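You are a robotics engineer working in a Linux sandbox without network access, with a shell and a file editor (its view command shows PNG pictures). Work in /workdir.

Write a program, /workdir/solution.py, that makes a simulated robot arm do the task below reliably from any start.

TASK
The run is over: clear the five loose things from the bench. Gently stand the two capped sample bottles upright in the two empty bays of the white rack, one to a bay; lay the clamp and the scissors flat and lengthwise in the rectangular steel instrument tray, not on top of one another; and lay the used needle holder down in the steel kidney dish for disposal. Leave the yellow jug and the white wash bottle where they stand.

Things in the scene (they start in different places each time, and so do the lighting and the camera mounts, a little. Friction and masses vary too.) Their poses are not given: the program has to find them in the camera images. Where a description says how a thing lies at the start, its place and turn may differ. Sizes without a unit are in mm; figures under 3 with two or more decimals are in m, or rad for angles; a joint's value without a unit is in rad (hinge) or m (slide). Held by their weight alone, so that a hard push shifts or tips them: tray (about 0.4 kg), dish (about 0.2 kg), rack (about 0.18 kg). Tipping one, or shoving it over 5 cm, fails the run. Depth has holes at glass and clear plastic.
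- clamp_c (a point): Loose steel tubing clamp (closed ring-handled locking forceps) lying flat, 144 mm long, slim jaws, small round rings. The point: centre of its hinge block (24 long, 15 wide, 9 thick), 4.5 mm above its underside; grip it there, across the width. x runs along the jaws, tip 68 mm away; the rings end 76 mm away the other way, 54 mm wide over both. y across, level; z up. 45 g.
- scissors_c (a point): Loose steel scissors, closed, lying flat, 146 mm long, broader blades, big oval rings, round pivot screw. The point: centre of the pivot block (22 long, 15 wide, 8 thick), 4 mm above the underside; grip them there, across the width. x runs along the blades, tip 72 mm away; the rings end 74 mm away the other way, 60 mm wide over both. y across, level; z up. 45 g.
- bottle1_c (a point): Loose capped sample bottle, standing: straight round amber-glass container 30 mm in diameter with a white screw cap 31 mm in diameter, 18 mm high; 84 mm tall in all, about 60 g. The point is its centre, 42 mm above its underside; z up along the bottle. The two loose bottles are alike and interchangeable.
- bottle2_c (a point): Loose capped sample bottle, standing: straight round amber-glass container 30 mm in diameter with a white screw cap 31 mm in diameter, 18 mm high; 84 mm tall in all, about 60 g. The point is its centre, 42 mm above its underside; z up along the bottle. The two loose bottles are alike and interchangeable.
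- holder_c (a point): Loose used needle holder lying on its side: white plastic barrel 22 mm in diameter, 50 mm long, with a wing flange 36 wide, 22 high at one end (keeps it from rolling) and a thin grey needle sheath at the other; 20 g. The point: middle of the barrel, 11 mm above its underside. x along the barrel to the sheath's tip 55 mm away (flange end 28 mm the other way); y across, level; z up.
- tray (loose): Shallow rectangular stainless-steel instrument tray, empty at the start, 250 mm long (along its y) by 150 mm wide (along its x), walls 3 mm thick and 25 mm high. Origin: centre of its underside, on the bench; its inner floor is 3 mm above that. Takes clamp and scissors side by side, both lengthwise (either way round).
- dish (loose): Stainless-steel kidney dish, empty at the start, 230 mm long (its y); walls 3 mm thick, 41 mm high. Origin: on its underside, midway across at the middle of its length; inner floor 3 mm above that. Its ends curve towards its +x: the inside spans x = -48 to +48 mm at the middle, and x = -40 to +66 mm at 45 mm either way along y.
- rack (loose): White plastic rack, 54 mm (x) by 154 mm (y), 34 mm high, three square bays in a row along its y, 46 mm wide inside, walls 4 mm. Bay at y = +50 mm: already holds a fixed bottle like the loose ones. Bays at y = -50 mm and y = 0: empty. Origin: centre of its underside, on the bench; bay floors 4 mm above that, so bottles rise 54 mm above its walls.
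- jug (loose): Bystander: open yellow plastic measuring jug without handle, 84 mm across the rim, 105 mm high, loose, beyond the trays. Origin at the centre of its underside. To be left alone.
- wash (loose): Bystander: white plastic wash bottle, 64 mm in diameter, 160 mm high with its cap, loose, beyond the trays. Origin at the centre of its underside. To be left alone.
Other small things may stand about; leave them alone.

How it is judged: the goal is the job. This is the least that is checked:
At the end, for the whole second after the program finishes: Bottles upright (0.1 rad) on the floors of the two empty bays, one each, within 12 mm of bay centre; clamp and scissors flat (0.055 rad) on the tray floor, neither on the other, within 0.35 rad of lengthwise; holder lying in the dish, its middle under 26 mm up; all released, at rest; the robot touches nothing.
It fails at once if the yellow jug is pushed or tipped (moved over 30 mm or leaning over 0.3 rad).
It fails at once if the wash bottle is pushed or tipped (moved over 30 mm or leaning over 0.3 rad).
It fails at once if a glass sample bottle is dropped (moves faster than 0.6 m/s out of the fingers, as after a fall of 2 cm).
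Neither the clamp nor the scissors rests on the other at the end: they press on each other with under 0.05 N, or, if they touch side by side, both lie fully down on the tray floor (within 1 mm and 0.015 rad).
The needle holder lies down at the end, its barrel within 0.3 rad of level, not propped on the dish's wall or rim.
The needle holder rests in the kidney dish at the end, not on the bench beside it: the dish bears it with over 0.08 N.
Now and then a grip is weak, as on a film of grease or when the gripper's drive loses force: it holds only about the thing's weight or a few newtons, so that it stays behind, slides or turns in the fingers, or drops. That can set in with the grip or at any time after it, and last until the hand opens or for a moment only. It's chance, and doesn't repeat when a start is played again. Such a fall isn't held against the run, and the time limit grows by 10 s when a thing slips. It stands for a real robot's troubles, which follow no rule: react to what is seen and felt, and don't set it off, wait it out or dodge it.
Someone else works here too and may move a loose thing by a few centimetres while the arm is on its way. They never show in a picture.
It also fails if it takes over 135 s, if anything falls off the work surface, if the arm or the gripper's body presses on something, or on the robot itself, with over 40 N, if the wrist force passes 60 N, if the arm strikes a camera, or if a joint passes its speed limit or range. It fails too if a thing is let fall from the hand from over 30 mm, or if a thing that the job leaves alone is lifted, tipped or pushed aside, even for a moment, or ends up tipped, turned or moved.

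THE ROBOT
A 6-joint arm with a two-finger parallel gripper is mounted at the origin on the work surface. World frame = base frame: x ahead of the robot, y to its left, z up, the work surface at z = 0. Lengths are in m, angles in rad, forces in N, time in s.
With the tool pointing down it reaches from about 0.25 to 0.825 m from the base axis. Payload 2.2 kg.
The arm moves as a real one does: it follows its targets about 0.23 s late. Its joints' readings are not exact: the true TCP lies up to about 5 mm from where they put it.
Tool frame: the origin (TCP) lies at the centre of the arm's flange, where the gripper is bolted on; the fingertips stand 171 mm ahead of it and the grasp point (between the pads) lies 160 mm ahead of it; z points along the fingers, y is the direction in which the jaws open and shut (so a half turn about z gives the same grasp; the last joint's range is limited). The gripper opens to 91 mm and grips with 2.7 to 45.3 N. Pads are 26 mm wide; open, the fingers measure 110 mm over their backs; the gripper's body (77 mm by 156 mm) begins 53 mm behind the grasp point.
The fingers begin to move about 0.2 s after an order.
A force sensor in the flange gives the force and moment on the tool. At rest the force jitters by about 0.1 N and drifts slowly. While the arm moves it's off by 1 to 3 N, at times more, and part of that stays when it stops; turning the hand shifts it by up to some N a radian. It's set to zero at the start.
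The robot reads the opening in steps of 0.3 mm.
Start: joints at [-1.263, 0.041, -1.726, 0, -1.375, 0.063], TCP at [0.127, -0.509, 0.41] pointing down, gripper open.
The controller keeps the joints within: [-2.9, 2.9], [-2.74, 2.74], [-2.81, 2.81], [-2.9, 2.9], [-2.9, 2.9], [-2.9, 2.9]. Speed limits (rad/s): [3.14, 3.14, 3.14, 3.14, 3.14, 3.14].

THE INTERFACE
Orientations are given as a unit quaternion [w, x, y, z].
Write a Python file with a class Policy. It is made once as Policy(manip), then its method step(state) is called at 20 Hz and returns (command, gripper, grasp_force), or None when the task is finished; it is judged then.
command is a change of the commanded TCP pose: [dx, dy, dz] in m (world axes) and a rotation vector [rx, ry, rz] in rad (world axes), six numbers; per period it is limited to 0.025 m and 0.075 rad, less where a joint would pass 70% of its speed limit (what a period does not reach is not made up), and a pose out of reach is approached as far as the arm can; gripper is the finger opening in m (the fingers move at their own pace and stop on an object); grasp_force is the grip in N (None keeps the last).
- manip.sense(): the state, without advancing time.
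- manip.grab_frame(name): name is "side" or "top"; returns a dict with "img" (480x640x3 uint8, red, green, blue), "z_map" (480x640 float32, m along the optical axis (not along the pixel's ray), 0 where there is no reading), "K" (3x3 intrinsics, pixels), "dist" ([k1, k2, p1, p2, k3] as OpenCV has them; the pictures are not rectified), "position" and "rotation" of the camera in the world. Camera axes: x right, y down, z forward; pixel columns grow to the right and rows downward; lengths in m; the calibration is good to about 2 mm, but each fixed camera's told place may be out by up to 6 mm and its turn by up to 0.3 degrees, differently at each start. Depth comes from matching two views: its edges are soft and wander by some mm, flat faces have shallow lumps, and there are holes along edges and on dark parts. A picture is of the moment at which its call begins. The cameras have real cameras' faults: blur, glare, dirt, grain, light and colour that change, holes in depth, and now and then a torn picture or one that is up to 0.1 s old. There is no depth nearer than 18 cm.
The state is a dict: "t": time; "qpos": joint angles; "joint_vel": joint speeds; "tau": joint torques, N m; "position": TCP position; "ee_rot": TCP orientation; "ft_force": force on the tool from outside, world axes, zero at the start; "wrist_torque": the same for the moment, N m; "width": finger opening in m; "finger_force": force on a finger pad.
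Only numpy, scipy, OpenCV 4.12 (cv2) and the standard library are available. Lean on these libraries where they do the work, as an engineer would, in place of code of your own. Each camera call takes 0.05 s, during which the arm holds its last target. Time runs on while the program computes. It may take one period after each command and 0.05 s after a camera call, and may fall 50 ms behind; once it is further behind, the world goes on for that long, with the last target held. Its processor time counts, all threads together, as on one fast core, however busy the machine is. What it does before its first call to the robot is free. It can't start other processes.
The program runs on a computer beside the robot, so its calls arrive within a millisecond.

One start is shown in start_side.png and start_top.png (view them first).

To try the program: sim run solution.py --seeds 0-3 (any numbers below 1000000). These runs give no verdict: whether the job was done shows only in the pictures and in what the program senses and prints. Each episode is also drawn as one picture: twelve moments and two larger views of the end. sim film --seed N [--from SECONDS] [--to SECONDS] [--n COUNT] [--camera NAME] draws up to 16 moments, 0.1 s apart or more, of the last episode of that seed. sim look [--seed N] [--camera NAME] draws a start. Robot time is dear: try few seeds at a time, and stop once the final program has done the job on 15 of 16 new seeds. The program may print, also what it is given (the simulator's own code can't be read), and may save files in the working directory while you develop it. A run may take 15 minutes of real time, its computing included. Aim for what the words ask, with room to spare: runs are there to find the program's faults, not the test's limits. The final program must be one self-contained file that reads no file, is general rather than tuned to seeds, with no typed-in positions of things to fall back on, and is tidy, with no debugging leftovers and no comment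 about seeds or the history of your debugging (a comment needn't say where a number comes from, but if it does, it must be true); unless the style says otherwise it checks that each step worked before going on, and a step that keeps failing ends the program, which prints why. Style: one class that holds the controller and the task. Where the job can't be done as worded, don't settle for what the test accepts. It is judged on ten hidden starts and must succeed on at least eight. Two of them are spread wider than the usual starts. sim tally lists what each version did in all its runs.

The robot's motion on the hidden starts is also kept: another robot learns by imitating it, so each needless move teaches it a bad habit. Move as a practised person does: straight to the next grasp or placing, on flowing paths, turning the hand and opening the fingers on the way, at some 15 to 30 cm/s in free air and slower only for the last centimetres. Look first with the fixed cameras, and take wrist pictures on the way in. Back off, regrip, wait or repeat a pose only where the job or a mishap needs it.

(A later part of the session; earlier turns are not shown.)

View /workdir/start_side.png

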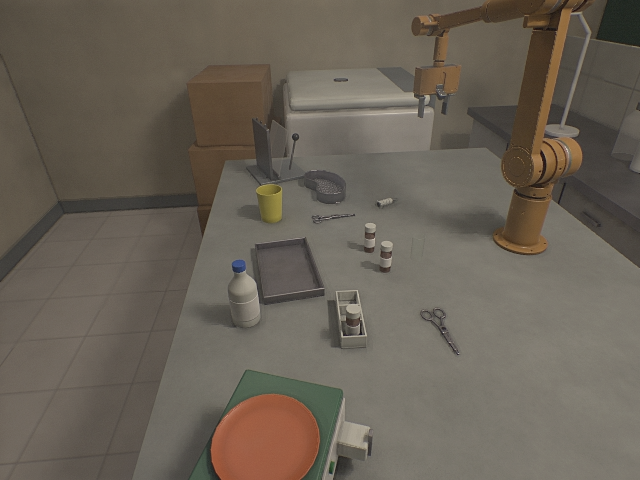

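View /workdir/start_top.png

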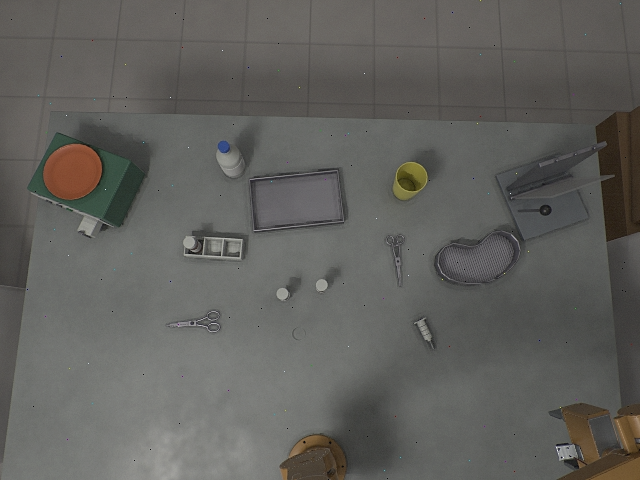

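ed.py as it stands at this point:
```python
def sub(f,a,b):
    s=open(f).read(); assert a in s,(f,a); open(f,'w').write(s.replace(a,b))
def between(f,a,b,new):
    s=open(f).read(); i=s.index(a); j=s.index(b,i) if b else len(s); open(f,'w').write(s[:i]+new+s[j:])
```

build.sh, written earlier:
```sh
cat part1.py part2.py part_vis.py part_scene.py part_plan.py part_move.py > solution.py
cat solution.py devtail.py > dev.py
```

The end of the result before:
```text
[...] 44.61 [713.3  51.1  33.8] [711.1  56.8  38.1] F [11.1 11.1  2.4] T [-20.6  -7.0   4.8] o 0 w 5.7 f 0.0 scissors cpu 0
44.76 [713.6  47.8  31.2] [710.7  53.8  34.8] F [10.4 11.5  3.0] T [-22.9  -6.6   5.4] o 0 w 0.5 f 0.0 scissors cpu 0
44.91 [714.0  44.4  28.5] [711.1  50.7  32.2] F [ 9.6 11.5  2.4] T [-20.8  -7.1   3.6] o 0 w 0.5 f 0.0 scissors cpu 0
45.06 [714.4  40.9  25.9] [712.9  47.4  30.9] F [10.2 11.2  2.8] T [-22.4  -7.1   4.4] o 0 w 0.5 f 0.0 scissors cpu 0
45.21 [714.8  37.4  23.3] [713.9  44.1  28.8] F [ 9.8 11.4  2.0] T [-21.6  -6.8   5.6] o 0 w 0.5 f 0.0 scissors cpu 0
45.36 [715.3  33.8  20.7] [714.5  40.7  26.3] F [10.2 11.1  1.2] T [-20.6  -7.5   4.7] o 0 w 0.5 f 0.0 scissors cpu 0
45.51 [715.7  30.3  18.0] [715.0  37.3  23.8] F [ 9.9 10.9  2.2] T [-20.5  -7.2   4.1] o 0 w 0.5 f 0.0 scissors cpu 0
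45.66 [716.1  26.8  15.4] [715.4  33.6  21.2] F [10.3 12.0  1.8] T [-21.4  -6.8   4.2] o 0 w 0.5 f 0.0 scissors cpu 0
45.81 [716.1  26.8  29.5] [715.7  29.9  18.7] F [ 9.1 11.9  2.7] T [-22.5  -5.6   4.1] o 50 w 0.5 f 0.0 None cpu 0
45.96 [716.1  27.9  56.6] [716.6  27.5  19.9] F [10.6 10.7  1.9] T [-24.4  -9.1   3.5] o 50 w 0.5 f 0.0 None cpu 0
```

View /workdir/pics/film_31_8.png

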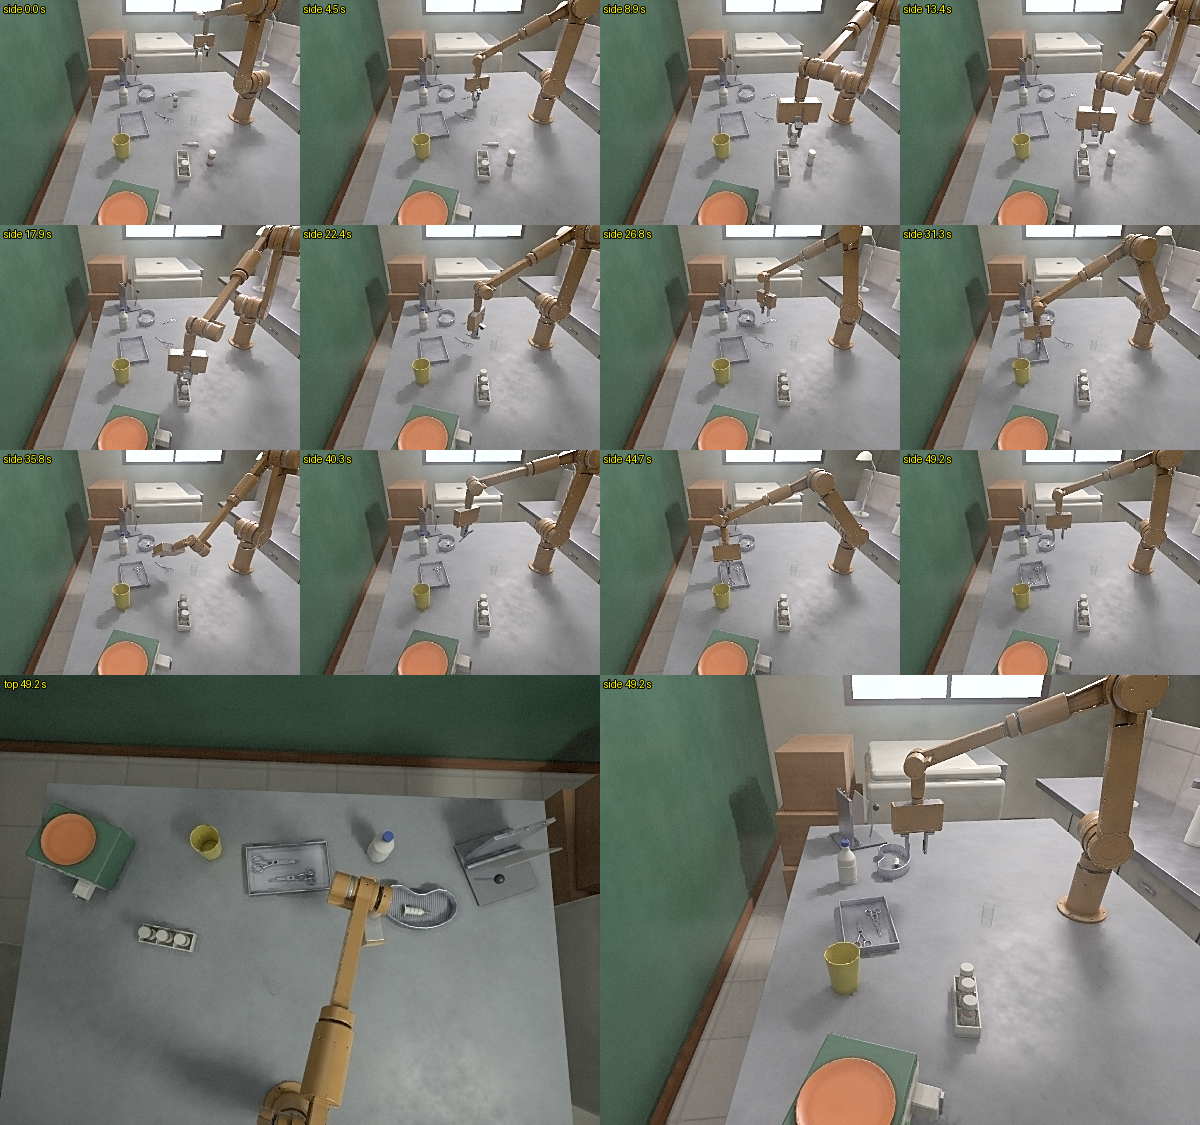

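```bash
cd /workdir && sh build.sh && awk 'length>120' solution.py; wc -l solution.py; cat part_move.py
```

```text
1173 solution.py
    # ------------------------------------------------------------ moving

    def command(self, tip, rotation=None):
        """The order that takes the target to a pose (arm frame), within the limits of one period."""
        rotation = self.rotation if rotation is None else rotation
        spin = (rotation * self.rotation.inv()).as_rotvec()
        spin *= min(1, 0.074 / max(np.linalg.norm(spin), 1e-9))
        before, idle = self.target(), max(round((self.state["t"] - self.sent_at) / PERIOD), 1)
        self.rotation = Rotation.from_rotvec(spin) * self.rotation
        move = tip - REACH * self.rotation.apply(UP) - self.flange
        move *= min(1, 0.0248 / max(np.linalg.norm(move), 1e-9))
        self.flange = self.flange + move
        self.velocity += 0.6 * ((self.target() - before) / (idle * PERIOD) - self.velocity)
        self.sent_at = self.state["t"]
        return np.r_[move, spin], self.opening, self.force

    def hold(self, done, limit, tip=None, rotation=None):
        """Stay put, or at a pose close by, until `done()` or for `limit` seconds."""
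        end = self.state["t"] + limit
        while not done() and self.state["t"] < end:
            yield self.command(self.target() if tip is None else tip, rotation)

    def resync(self):
        """With the arm at rest: if it has not carried out all of its orders, take its pose as the target."""
        tip, rotation = self.hand()
        if np.linalg.norm(tip - self.target()) > 0.008 and np.abs(self.state["joint_vel"]).max() < 0.02:
            self.flange, self.rotation = np.array(self.state["position"]), rotation

    def slipped(self):
        return self.load is not None and self.state["width"] < 0.5 * GRIPS[self.load.thing.kind].width

    def stop_short(self, back):
        """Take the target back to the height at which the hand is, and `back` above that."""
        tip = np.r_[self.target()[:2], self.hand()[0][2] + back]
        yield from self.hold(lambda: abs(self.target()[2] - tip[2]) < 1e-5, 0.2, tip)
        self.velocity = np.zeros(3)

    def travel(self, goal, arrival, opening=None, focus=None, lift=0.0):
        """Follow an arch to `goal()`, watching the bench on the way and following small corrections.

        Ends "there", or early: "moved" (any thing), "lost" (the focus), "weak" or "slipped" (the grip), "blocked".
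        """
        opening = self.opening if opening is None else opening
        planned, planned_rotation = goal()
        widest = max(opening, self.state["width"])
        points, rotations, rise = self.route(planned, planned_rotation, widest, lift, arrival.straight)
        times = self.schedule(points, rotations, arrival)
        turned, base = Slerp(times, rotations), self.target() - points[0]

        # Pictures come thick and fast until it is too late to change course, and sparsely before that.
        away = np.linalg.norm(points - planned, axis=1) > 0.04
        last_look = min(times[away].max(initial=0) + 0.2, times[-1] - 0.1)
        looks = last_look - np.array([0, 0.25, 0.5, 0.8, 1.2, 1.8, 2.6] if focus else [0, 0.8])
        looks, hidden = [t for t in looks if t > 0.2], False

        moves = sum(t.moves for t in self.things)
        correction, forces, clock, behind = np.zeros(4), [], 0.0, 0.0
        while clock < times[-1]:
            if looks and clock >= looks[-1]:
                looks.pop()
                aiming = arrival is INTO and len(looks) < 2  # the hand's own place matters most now
                if hidden and focus.side and not aiming:
                    self.track(self.look("side"), focus)
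                else:
                    hidden = not self.watch(focus)
                self.state, behind = self.manip.sense(), behind + PERIOD
            if self.slipped():
                return "slipped"
            if lift and clock < 0.3 and self.state["finger_force"] < 0.4 * self.force:
                return "weak"
            if (focus and focus.lost) or sum(t.moves for t in self.things) > moves:
                if np.linalg.norm(self.target() - planned) < 0.08:
                    yield from self.stop_short(0.0)
                return "lost" if focus and focus.lost else "moved"
            forces.append(self.state["ft_force"][2])
            self.resting_force = np.median(forces[-9:-2] or forces)
            if len(forces) > 6 and self.velocity[2] < 0 and forces[-1] - self.resting_force > 7:
                yield from self.stop_short(0.003)
                return "blocked"
            catch_up = min(behind, PERIOD / 3)
            clock, behind = min(clock + PERIOD + catch_up, times[-1]), behind - catch_up
            tip = np.array([np.interp(clock, times, axis) for axis in points.T])
            if tip[2] >= points[0, 2] + rise - MM or clock > 0.5 * times[-1]:
                self.opening = opening
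                now, now_rotation = goal()
                wanted = np.r_[now + self.offset(now) - planned - base,
                               (now_rotation * planned_rotation.inv()).as_rotvec()[2]]
                limit = np.array([0.002, 0.002, 0.002, 0.02])
                correction += np.clip(0.3 * (wanted - correction), -limit, limit)
            yield self.command(tip + base + correction[:3], yawed(correction[3]) * turned(clock))
        return "there"

    def feel_down(self, lowest):
        """Creep down until something pushes back or the fingertips reach `lowest`; True on contact."""
        forces, lowest = [self.resting_force] * 3, lowest + self.bench_level
        while self.hand()[0][2] > lowest and self.target()[2] > lowest - 0.008 and not self.slipped():
            catching_up = self.hand()[0][2] - self.target()[2] > 0.008  # the force is noisier then
            force = self.state["ft_force"][2]
            if force - np.median(forces[-8:]) > (6 if catching_up else 2.5):
                return True
            forces.append(force)
            yield self.command(self.target() - CREEP * PERIOD * UP)
        return False

    # ------------------------------------------------------------ the task

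    def task(self):
        if not self.survey():
            return
        while True:
            hopeful = [t for t in self.things if t.tries < TRIES]
            lost = [t for t in hopeful if t.lost]
            todo = [t for t in hopeful if t.kind in GRIPS and not self.at_home(t)]
            unchecked = [t for t in hopeful if not t.checked]
            if lost or (unchecked and not todo):
                yield from self.inspect(lost or unchecked)
            elif todo and not any(t.lost for t in self.things if t.kind in FLOORS):
                yield from self.transfer(self.choose(todo))
            else:
                break
        if self.target()[2] < 0.1:
            yield from self.inspect(self.things)
        yield from self.hold(lambda: np.abs(self.state["joint_vel"]).max() < 0.05, 1.0)
        failed = [t.kind for t in self.things if t.lost or (t.kind in GRIPS and not self.at_home(t))]
        if failed:
            self.report(f"giving up: {TRIES} tries were not enough for the {' and the '.join(failed)}")
        else:
            self.report("all five things are put away")

    def inspect(self, things):
        """Move out of the top camera's way and find again those of these things that are in doubt."""
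        tip = self.viewpoint(things, max(0.08 + 0.04 * t.tries if t.lost else 0.02 for t in things))
        x_axis = self.rotation.apply([1, 0, 0])
        swept = np.arctan2(tip[1], tip[0]) - self.state["qpos"][0]
        yaw = np.arctan2(x_axis[1], x_axis[0]) + (swept if abs(self.state["qpos"][5] + swept) > 2.6 else 0)
        while (yield from self.travel(lambda: (tip, pointing_down(yaw)), FREE)) == "moved":
            pass
        things = [t for t in things if t.lost or not t.checked]
        if not things:
            return
        yield from self.hold(lambda: np.linalg.norm(self.hand()[0] - self.target()) < 0.01, 0.5)
        view = self.look("top", careful=True)
        self.sight_hand(view)
        for thing in things:
            kinds = ("bottle", "fallen") if thing.kind in ("bottle", "fallen") else (thing.kind,)
            thing.lost, thing.checked = True, False
            self.track(view, thing)
            if thing.lost:
                found = self.find(view, kinds[:1], thing) or self.find(view, kinds[1:], thing)
                if found is None:
                    thing.tries += 1
                    self.report(f"cannot see the {thing.kind}")
                    continue
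                self.settle(thing, found)
        self.learn_side(self.look("side"), things)
        self.state = self.manip.sense()
        self.resync()

    def transfer(self, thing):
        """Pick a thing and place it; after a mishap it is marked for another look."""
        bench_level = self.bench_level
        grasp = yield from self.reach(thing)
        while grasp is not None and thing.tries <= TRIES and (yield from self.grip(thing, grasp)):
            resting = self.target(), self.rotation
            if (yield from self.place(thing)) != "weak":
                return
            self.report(f"the grip on the {thing.kind} went weak: gripping afresh")
            yield from self.hold(lambda: False, 0.4, *resting)
            yield from self.release(GRIPS[thing.kind].width + 0.01)
            thing.tries += 1
        thing.lost, self.bench_level = True, bench_level  # what was felt may not have been the bench

    def reach(self, thing):
        """Bring the open fingers round a thing. Gives the grasp, or None."""
        flat, outcome = thing.kind in INSTRUMENTS, "moved"
        while outcome == "moved":
            grasp, opening = self.best_grasp(thing)

            def goal():
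                tip, rotation = self.pick_pose(thing, grasp)
                return tip + 0.004 * flat * UP, rotation

            outcome = yield from self.travel(goal, ONTO if flat else AROUND, opening, thing)
        thing.tries += 1
        if outcome == "there" and flat:  # too thin for the arm's own idea of height: feel for the bench
            corner = 0.013 * abs(grasp.rotation.apply([1, 0, 0])[2])  # of a leaning fingertip
            touched = yield from self.feel_down(corner - 0.008)
            level = self.hand()[0][2] - corner - self.floor_under(thing.pose)
            yield from self.stop_short(0.0028)
            if touched and level < 0.0065:
                self.bench_level = level
            else:
                outcome = "blocked" if touched else "no bench felt"
        if outcome != "there":
            self.report(f"reaching for the {thing.kind}: {outcome}")
            return None
        return grasp

    def grip(self, thing, grasp):
        """Close the fingers. True if the right width is firmly between them."""
        grip, opening = GRIPS[thing.kind], self.opening
        yield from self.hold(lambda: np.linalg.norm(self.hand()[0] - self.target()) < 0.008, 0.5)
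        while True:
            self.opening, self.force, widths = 0.0, grip.force, []
            while len(widths) < 9 or widths[-3] - widths[-1] > MM:
                yield self.command(self.target())
                widths.append(self.state["width"])
                if len(widths) == 3:
                    self.sight_hand(self.look("top"))
                if self.state["finger_force"] > 0.8 * grip.force and widths[-1] < grip.width + 0.002:
                    break
            fits = -0.004 < self.state["width"] - grip.width < 0.007
            if fits and self.state["finger_force"] > 0.5 * grip.force:
                break
            self.report(f"no firm grip on the {thing.kind}: {self.state['width'] / MM:.0f} mm, "
                        f"{self.state['finger_force']:.0f} N")
            yield from self.release(grip.width + 0.01 if fits else opening)
            thing.tries += fits
            if not fits or thing.tries > TRIES:
                return False

        # The pads centre the thing between them; along them it stays where it was.
        tip = self.pick_pose(thing, grasp)[0]
        miss = yawed(-thing.pose[2]).apply(self.hand()[0] - self.offset(tip) - tip)
        along = grasp.rotation.apply([1, 0, 0]) * [1, 1, 0]
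        held = Record(tip=grasp.tip + along * (along @ miss) / (along @ along) + miss[2] * UP, rotation=grasp.rotation)
        self.load = Record(thing=thing, grasp=held)
        return True

    def release(self, opening):
        wide_enough = min(self.state["width"] + 0.004, opening - MM)
        self.opening, self.load = opening, None
        yield from self.hold(lambda: self.state["width"] > wide_enough, 1.0)
        self.resync()

    def lower_onto(self, site, lift=0.0):
        """Carry the load to a site and let it down until it rests. Gives the outcome, as `travel` does."""
        thing, grasp = self.load.thing, self.load.grasp

        def goal():
            tip, rotation = self.place_pose(thing, grasp, site)
            return tip + 0.005 * UP, rotation

        outcome = yield from self.travel(goal, INTO if thing.kind == "bottle" else ONTO, None, site[0], lift)
        level = self.place_pose(thing, grasp, site)[0][2]
        if outcome == "blocked" and self.hand()[0][2] - self.bench_level - level < 0.02:
            outcome = "there"  # it hangs lower in the fingers than it was gripped
        if outcome == "blocked" and thing.kind not in ("bottle", "fallen"):
            outcome = yield from self.draw_flat(goal()[0], heading(self.site_pose(site)[2]))
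        if outcome == "there":
            yield from self.feel_down(level - 0.012)
            yield from self.stop_short(0.001)
        return "slipped" if self.slipped() else outcome

    def draw_flat(self, goal, ahead):
        """The load has turned in the fingers and touched with one end: ease the grip and draw it flat."""
        self.report(f"the {self.load.thing.kind} touched early: drawing it flat")
        start, end, self.force = self.target(), goal + self.offset(goal), 5.0
        for share in np.linspace(0, 1, int(abs(start[2] - end[2]) / (0.02 * PERIOD)) + 10):
            if share > 0.3 and self.state["ft_force"][2] - self.resting_force > 12:
                yield from self.stop_short(0.003)
                return "blocked"
            swerve = np.r_[ahead, 0] * 0.04 * np.sin(np.pi * share ** 0.6)
            yield self.command(start + (end - start) * share - swerve)
        return "there"

    def place(self, thing):
        """Put the load where it belongs, or failing that back where it came from. Gives the outcome."""
        grip, grasp = GRIPS[thing.kind], self.load.grasp
        lift = 0.035 if thing.kind == "bottle" else 0.0  # straight up, so as not to topple one that stays behind
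        for _ in range(TRIES):
            site = self.best_site(thing, grasp, np.array(self.state["qpos"]))[0]
            outcome, lift = (yield from self.lower_onto(site, lift)), 0.0
            if outcome in ("blocked", "lost") and site[0] is not None:
                self.report(f"taking the {thing.kind} to the {site[0].kind}: {outcome}")
                container, before = site[0], site[0].pose
                container.checked = False
                yield from self.inspect([container])
                if container.lost or (outcome == "blocked" and np.linalg.norm((container.pose - before)[:2]) < 0.004):
                    break
            elif outcome != "moved":
                break
        while outcome in ("blocked", "lost", "moved") and thing.tries <= TRIES:
            site = (None, thing.pose)
            outcome = yield from self.lower_onto(site)
            thing.tries += outcome == "blocked"
        if outcome == "slipped":
            self.report(f"the {thing.kind} slipped out")
            thing.pose, thing.lost, thing.checked = np.r_[self.hand()[0][:2], thing.pose[2]], True, False
            self.opening, self.load = grip.opening, None
        elif outcome != "weak":
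            thing.pose, thing.side, thing.checked = self.site_pose(site), None, False
            thing.kind = "bottle" if thing.kind == "fallen" else thing.kind
            yield from self.release(grip.width + 0.014)
        return outcome
```

```bash
cd /workdir && python3 - <<'E'
from ed import sub
sub('part_move.py','goal + self.offset(goal), 5.0','goal + self.offset(goal), 9.0')
sub('part_move.py','''            if share > 0.3 and self.state["ft_force"][2] - self.resting_force > 12:''','''            if self.slipped():
                return "slipped"
            if share > 0.3 and self.state["ft_force"][2] - self.resting_force > 12:''')
E
sh build.sh; time sim run solution.py --seeds 100-103
```

```text
seed 100: ran (40.48 s, 0.17 s of it while the program computed)
  peaks (forces smoothed over 0.04 s; joint_speed as a share of its limit): {'wrist_N': 17.23, 'joint_speed': 0.43}
  printed:
      39.2 s  all five things are put away
seed 101: ran (38.98 s, 0.28 s of it while the program computed)
  peaks (forces smoothed over 0.04 s; joint_speed as a share of its limit): {'wrist_N': 19.0, 'joint_speed': 0.39}
  printed:
      37.7 s  all five things are put away
seed 102: ran (37.28 s, 0.18 s of it while the program computed)
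  peaks (forces smoothed over 0.04 s; joint_speed as a share of its limit): {'wrist_N': 17.83, 'joint_speed': 0.42}; upsets: ['clamp was moved 26 mm at 2.0 s']
  printed:
       2.1 s  the clamp has moved by [-25.   8.] mm
      36.0 s  all five things are put away
seed 103: ran (39.73 s, 0.23 s of it while the program computed)
  peaks (forces smoothed over 0.04 s; joint_speed as a share of its limit): {'wrist_N': 16.83, 'joint_speed': 0.27}; upsets: ['clamp was moved 18 mm at 8.1 s']
  printed:
      12.7 s  the clamp has moved by [  0. -18.] mm
      38.4 s  all five things are put away
seed 100 drawn, picture: /workdir/pics/film_35_100.png
seed 101 drawn, picture: /workdir/pics/film_35_101.png
seed 102 drawn, picture: /workdir/pics/film_35_102.png
seed 103 drawn, picture: /workdir/pics/film_35_103.png
4 run

real	4m45.816s
user	0m0.058s
sys	0m0.027s
```

View /workdir/pics/film_35_100.png

View /workdir/pics/film_35_101.png

View /workdir/pics/film_35_102.png

View /workdir/pics/film_35_103.png

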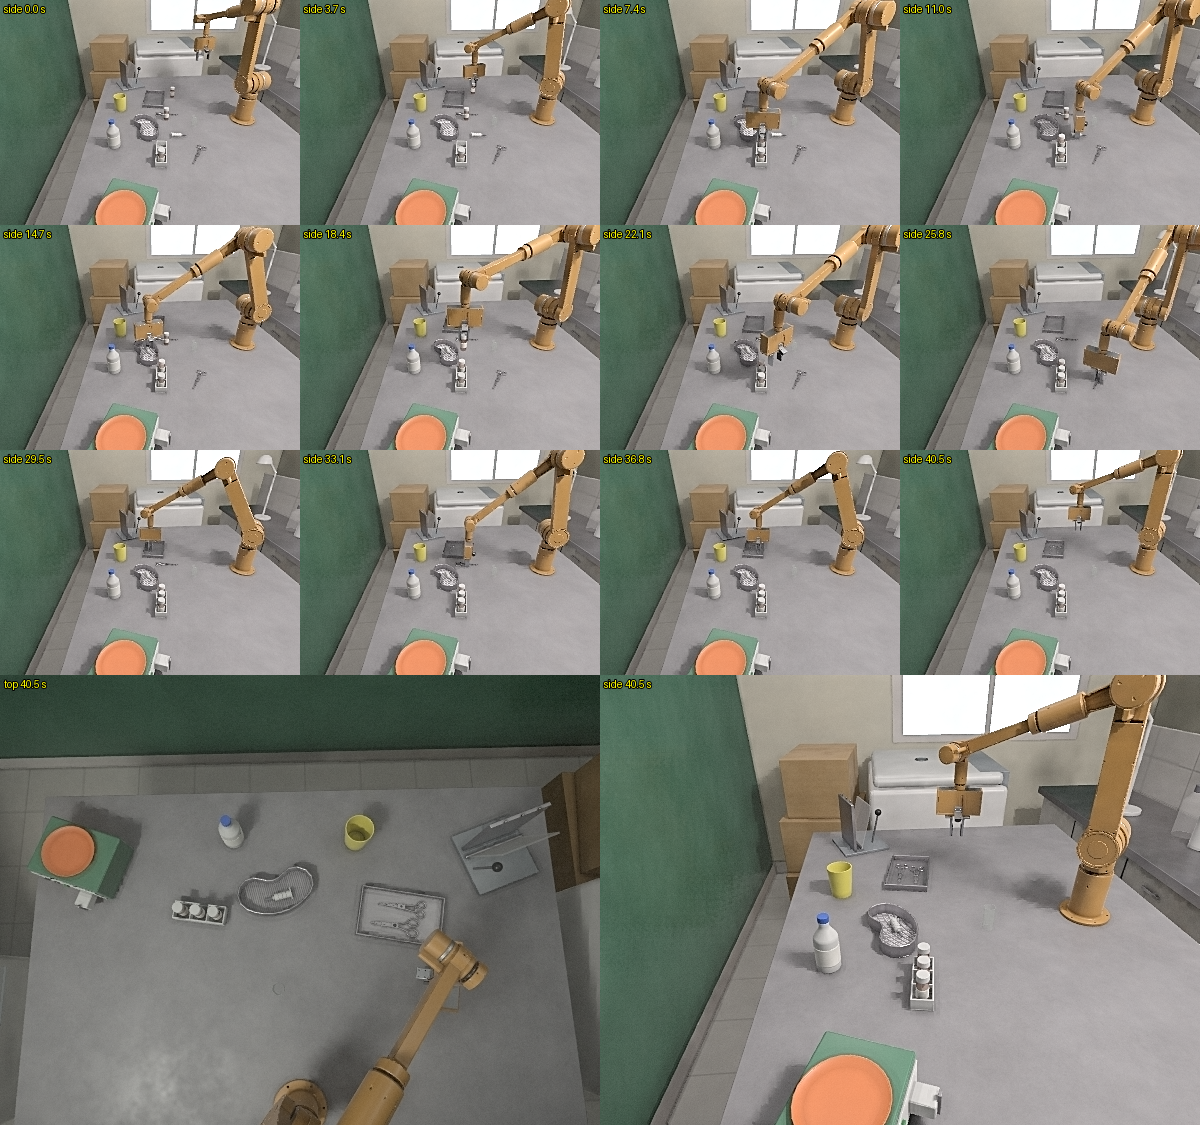

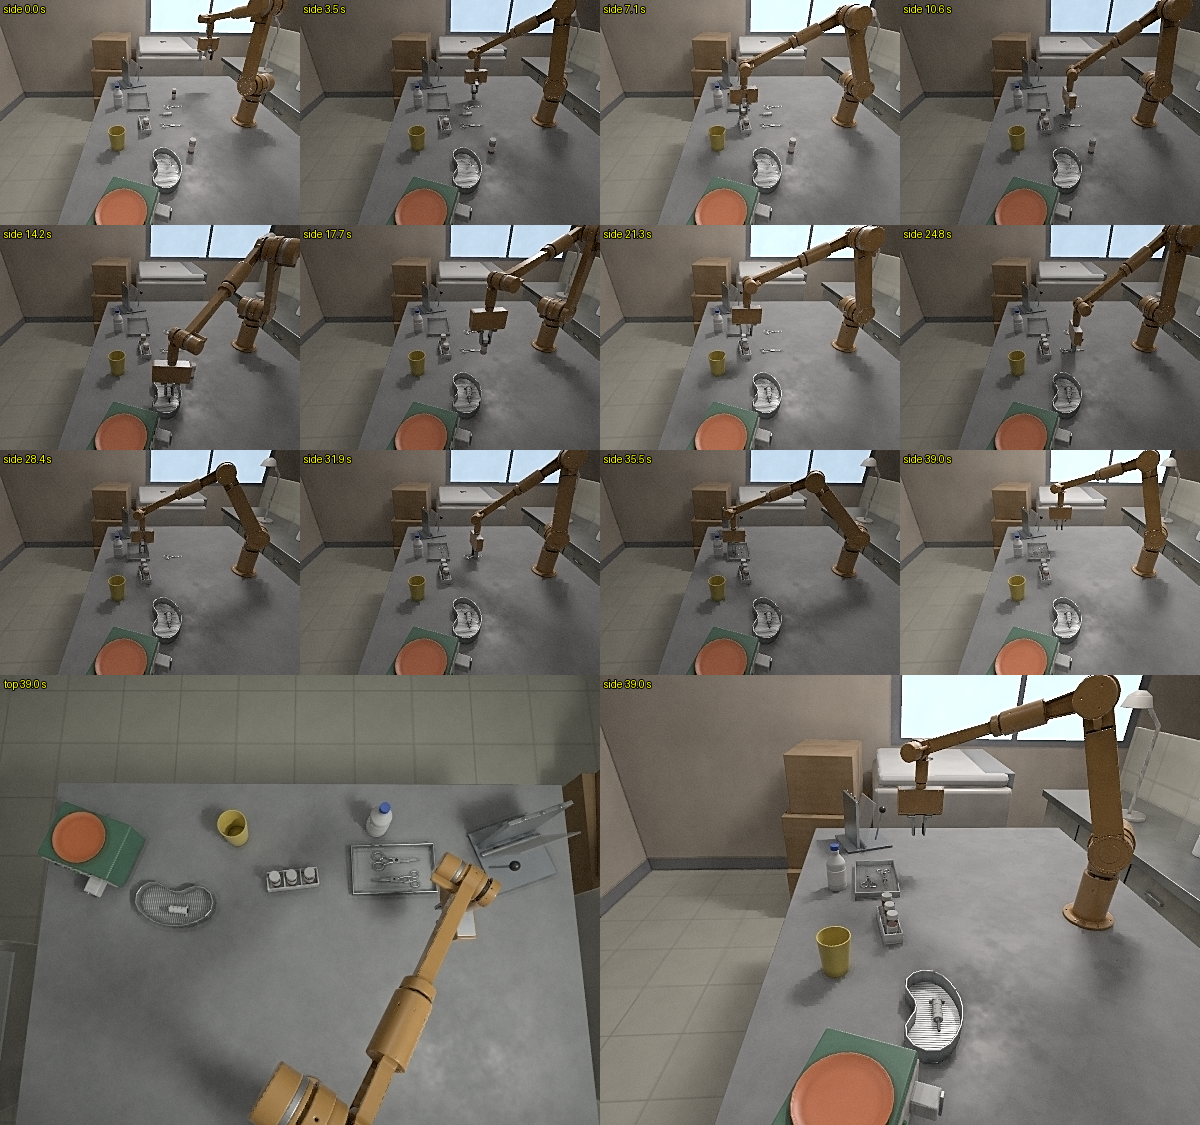

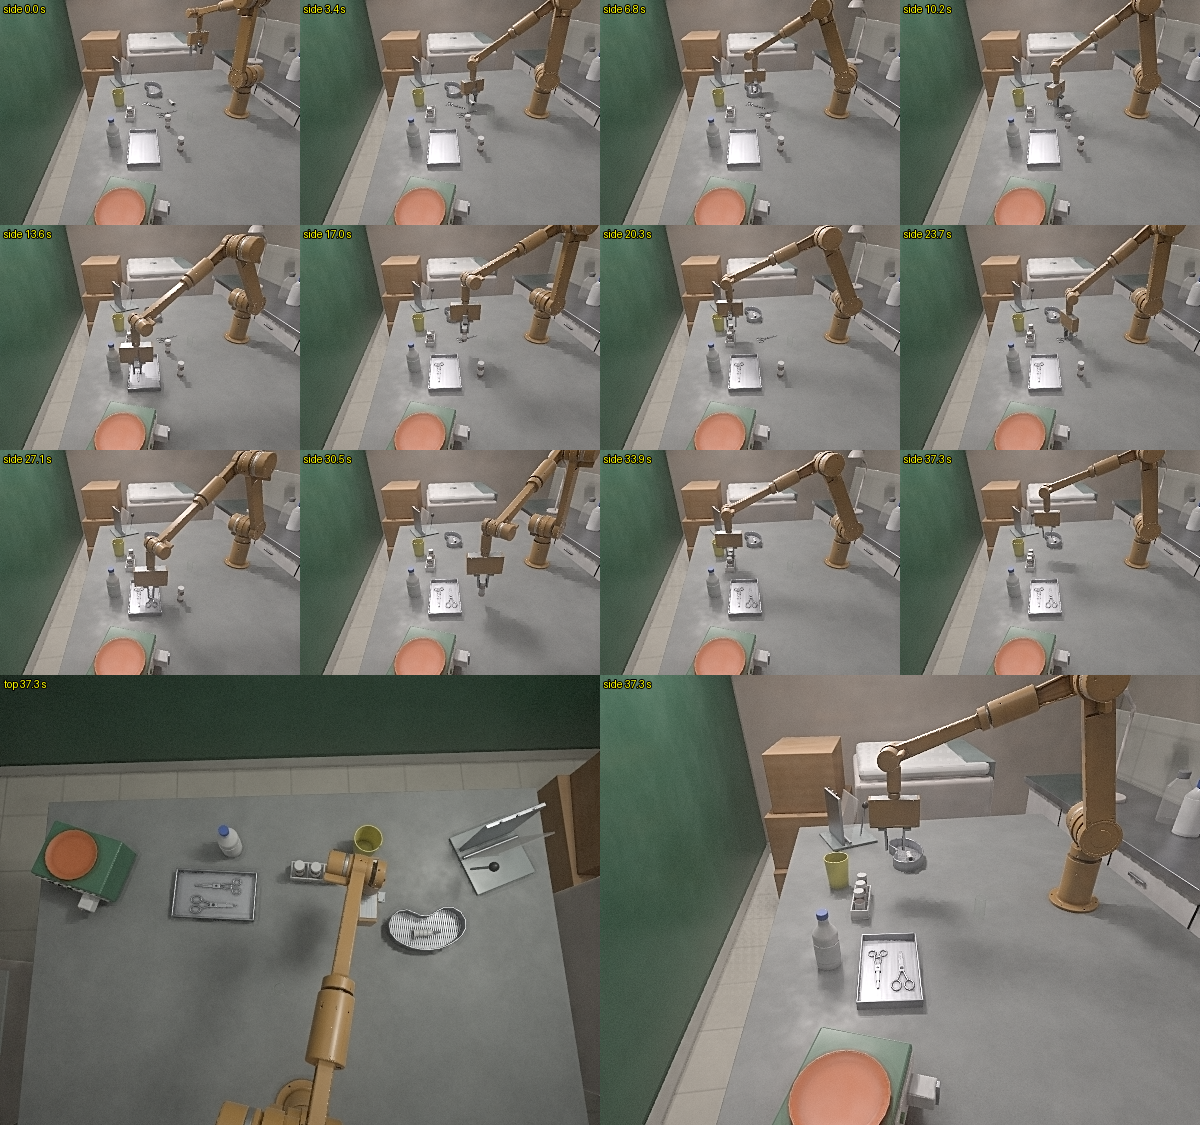

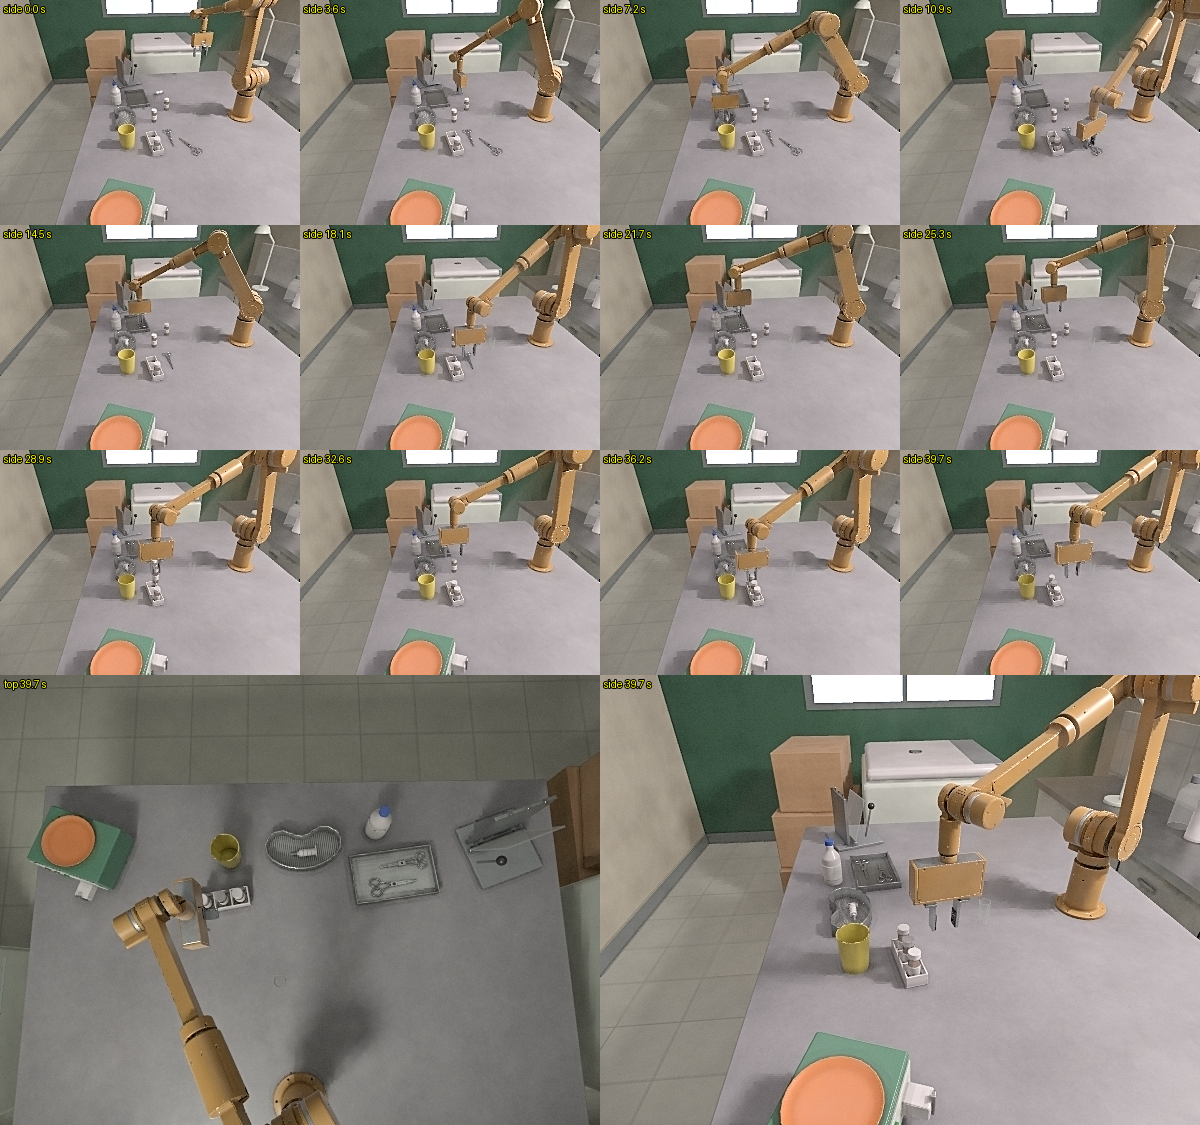

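```bash
cd /workdir && sim run solution.py --seeds 104-107
```

```text
seed 104: ran (36.53 s, 0.28 s of it while the program computed)
  peaks (forces smoothed over 0.04 s; joint_speed as a share of its limit): {'wrist_N': 17.5, 'joint_speed': 0.35}
  printed:
      35.2 s  all five things are put away
seed 105: ran (35.97 s, 0.37 s of it while the program computed)
  peaks (forces smoothed over 0.04 s; joint_speed as a share of its limit): {'wrist_N': 17.88, 'joint_speed': 0.46}; upsets: ['clamp was moved 29 mm at 8.2 s']
  printed:
       8.2 s  the clamp has moved by [22. 19.] mm
      20.4 s  the holder has moved by [ 2. 16.] mm
      34.7 s  all five things are put away
seed 106: ran (44.07 s, 0.32 s of it while the program computed)
  peaks (forces smoothed over 0.04 s; joint_speed as a share of its limit): {'wrist_N': 16.97, 'joint_speed': 0.28}
  printed:
      32.6 s  the scissors slipped out
      42.8 s  all five things are put away
seed 107: ran (37.08 s, 0.28 s of it while the program computed)
  peaks (forces smoothed over 0.04 s; joint_speed as a share of its limit): {'wrist_N': 17.15, 'joint_speed': 0.45}
  printed:
      35.8 s  all five things are put away
seed 104 drawn, picture: /workdir/pics/film_39_104.png
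seed 105 drawn, picture: /workdir/pics/film_39_105.png
seed 106 drawn, picture: /workdir/pics/film_39_106.png
seed 107 drawn, picture: /workdir/pics/film_39_107.png
4 run
```

View /workdir/pics/film_39_104.png

View /workdir/pics/film_39_105.png

View /workdir/pics/film_39_106.png

View /workdir/pics/film_39_107.png

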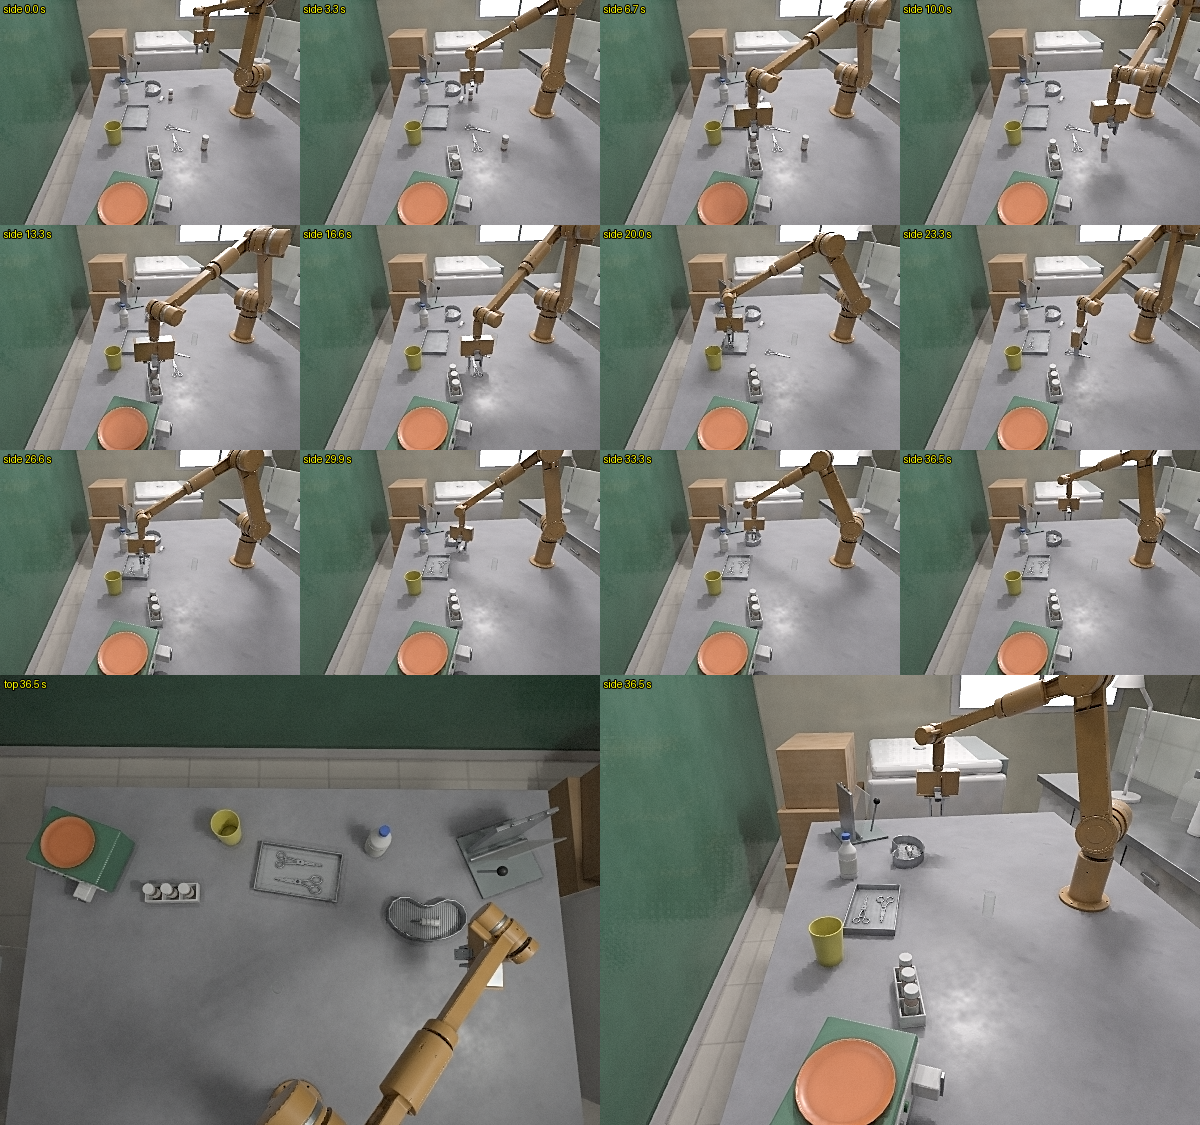

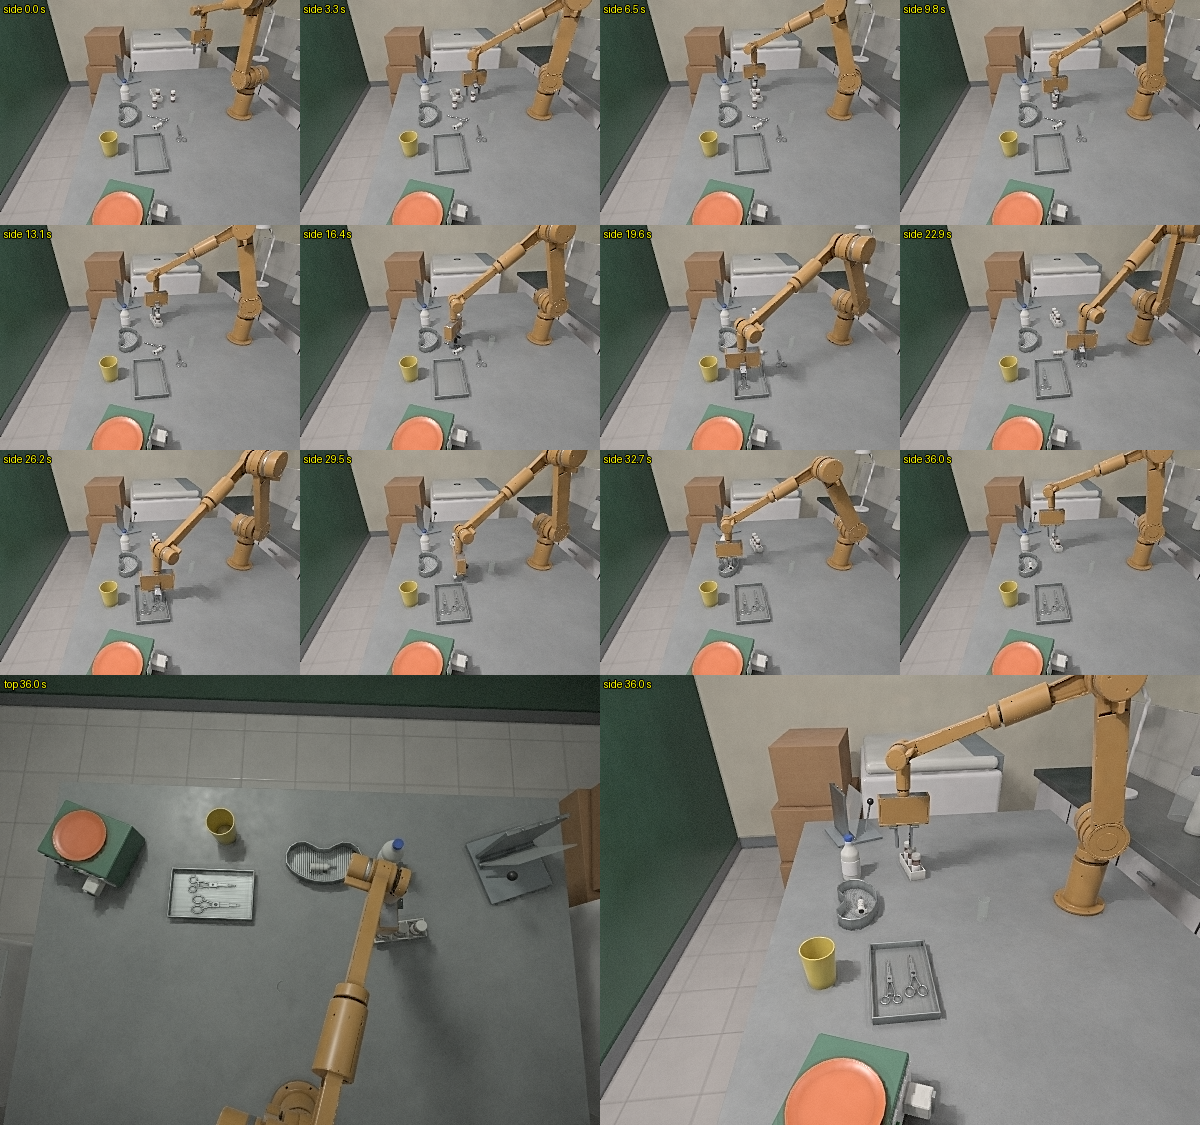

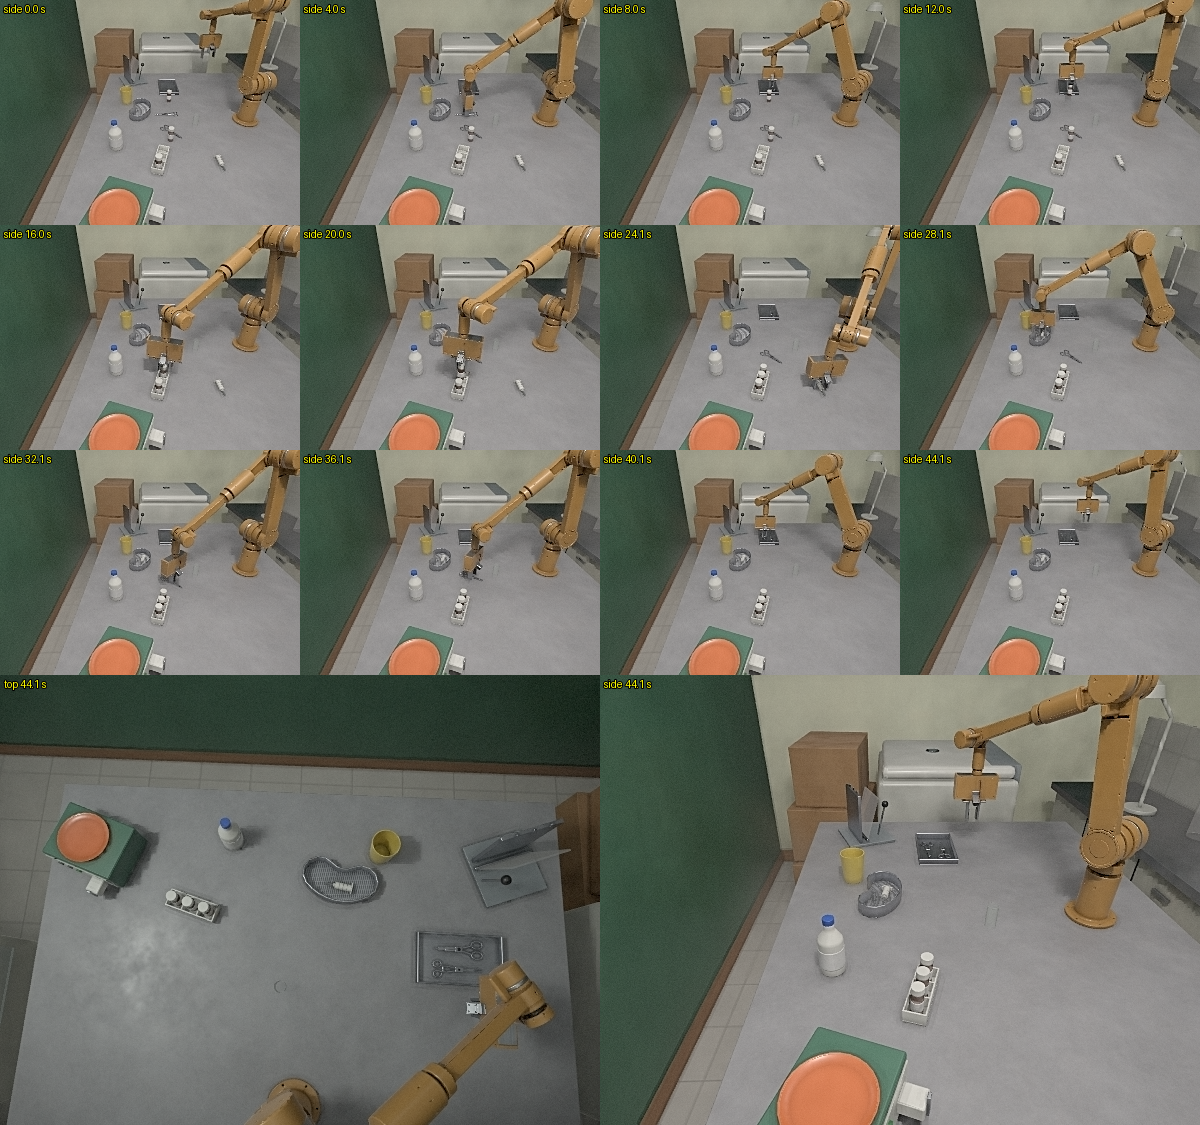

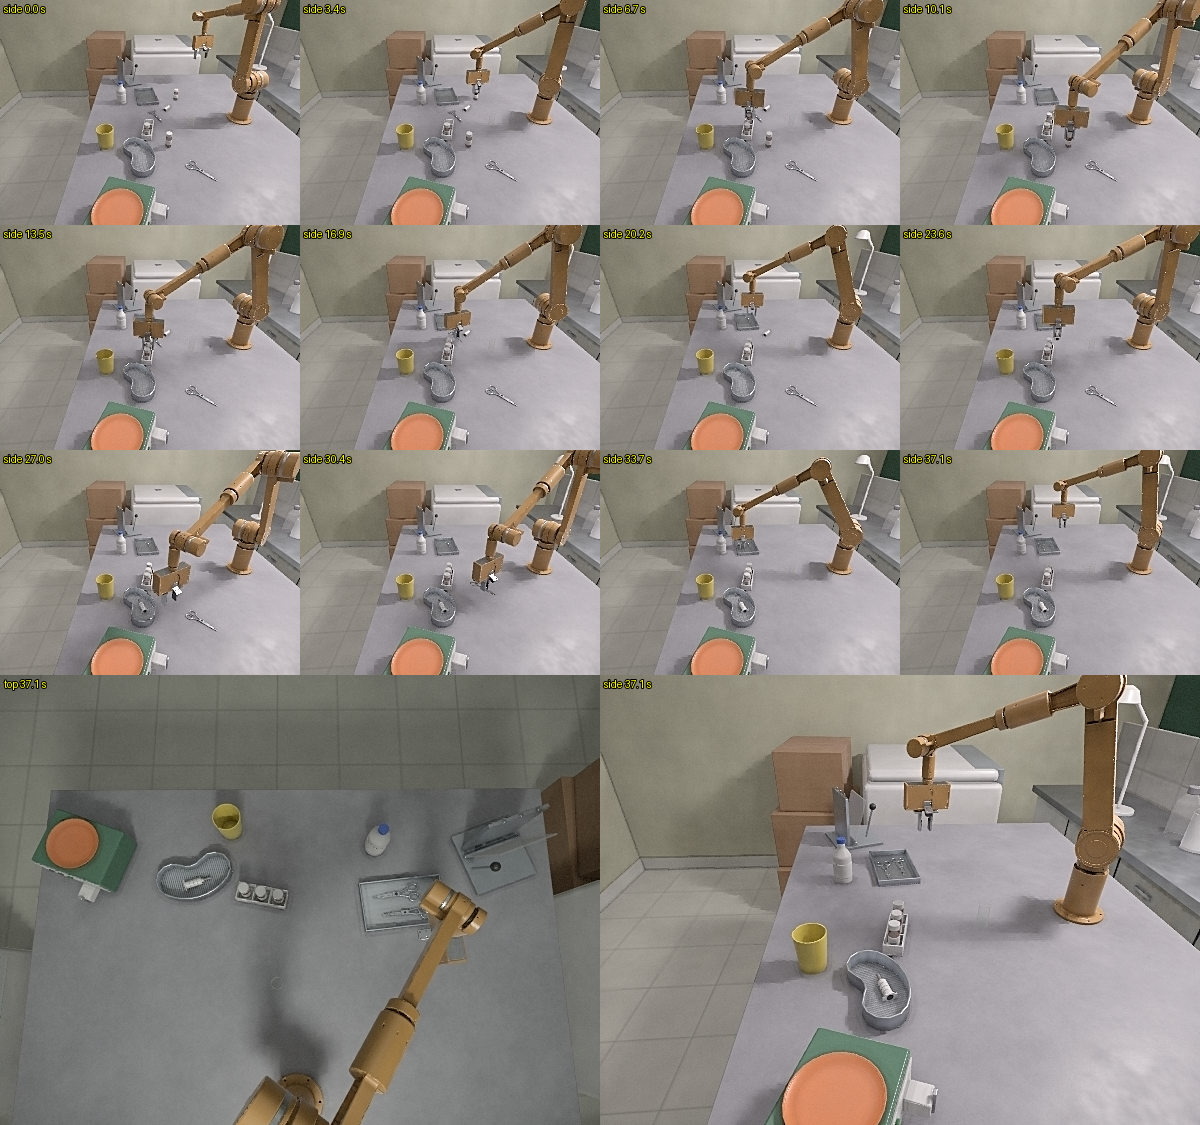

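```bash
cd /workdir && sim film --seed 106 --from 30.3 --to 33.3 --n 16 --camera side; sim film --seed 105 --from 15 --to 18.5 --n 12 --camera side; sim film --help
```

```text
picture: /workdir/pics/part_2_106.png
picture: /workdir/pics/part_3_105.png
usage: sim film [-h] [--seed SEED] [--from START] [--to STOP] [--n N]
                [--camera CAMERA]

options:
  -h, --help       show this help message and exit
  --seed SEED
  --from START
  --to STOP
  --n N
  --camera CAMERA
```

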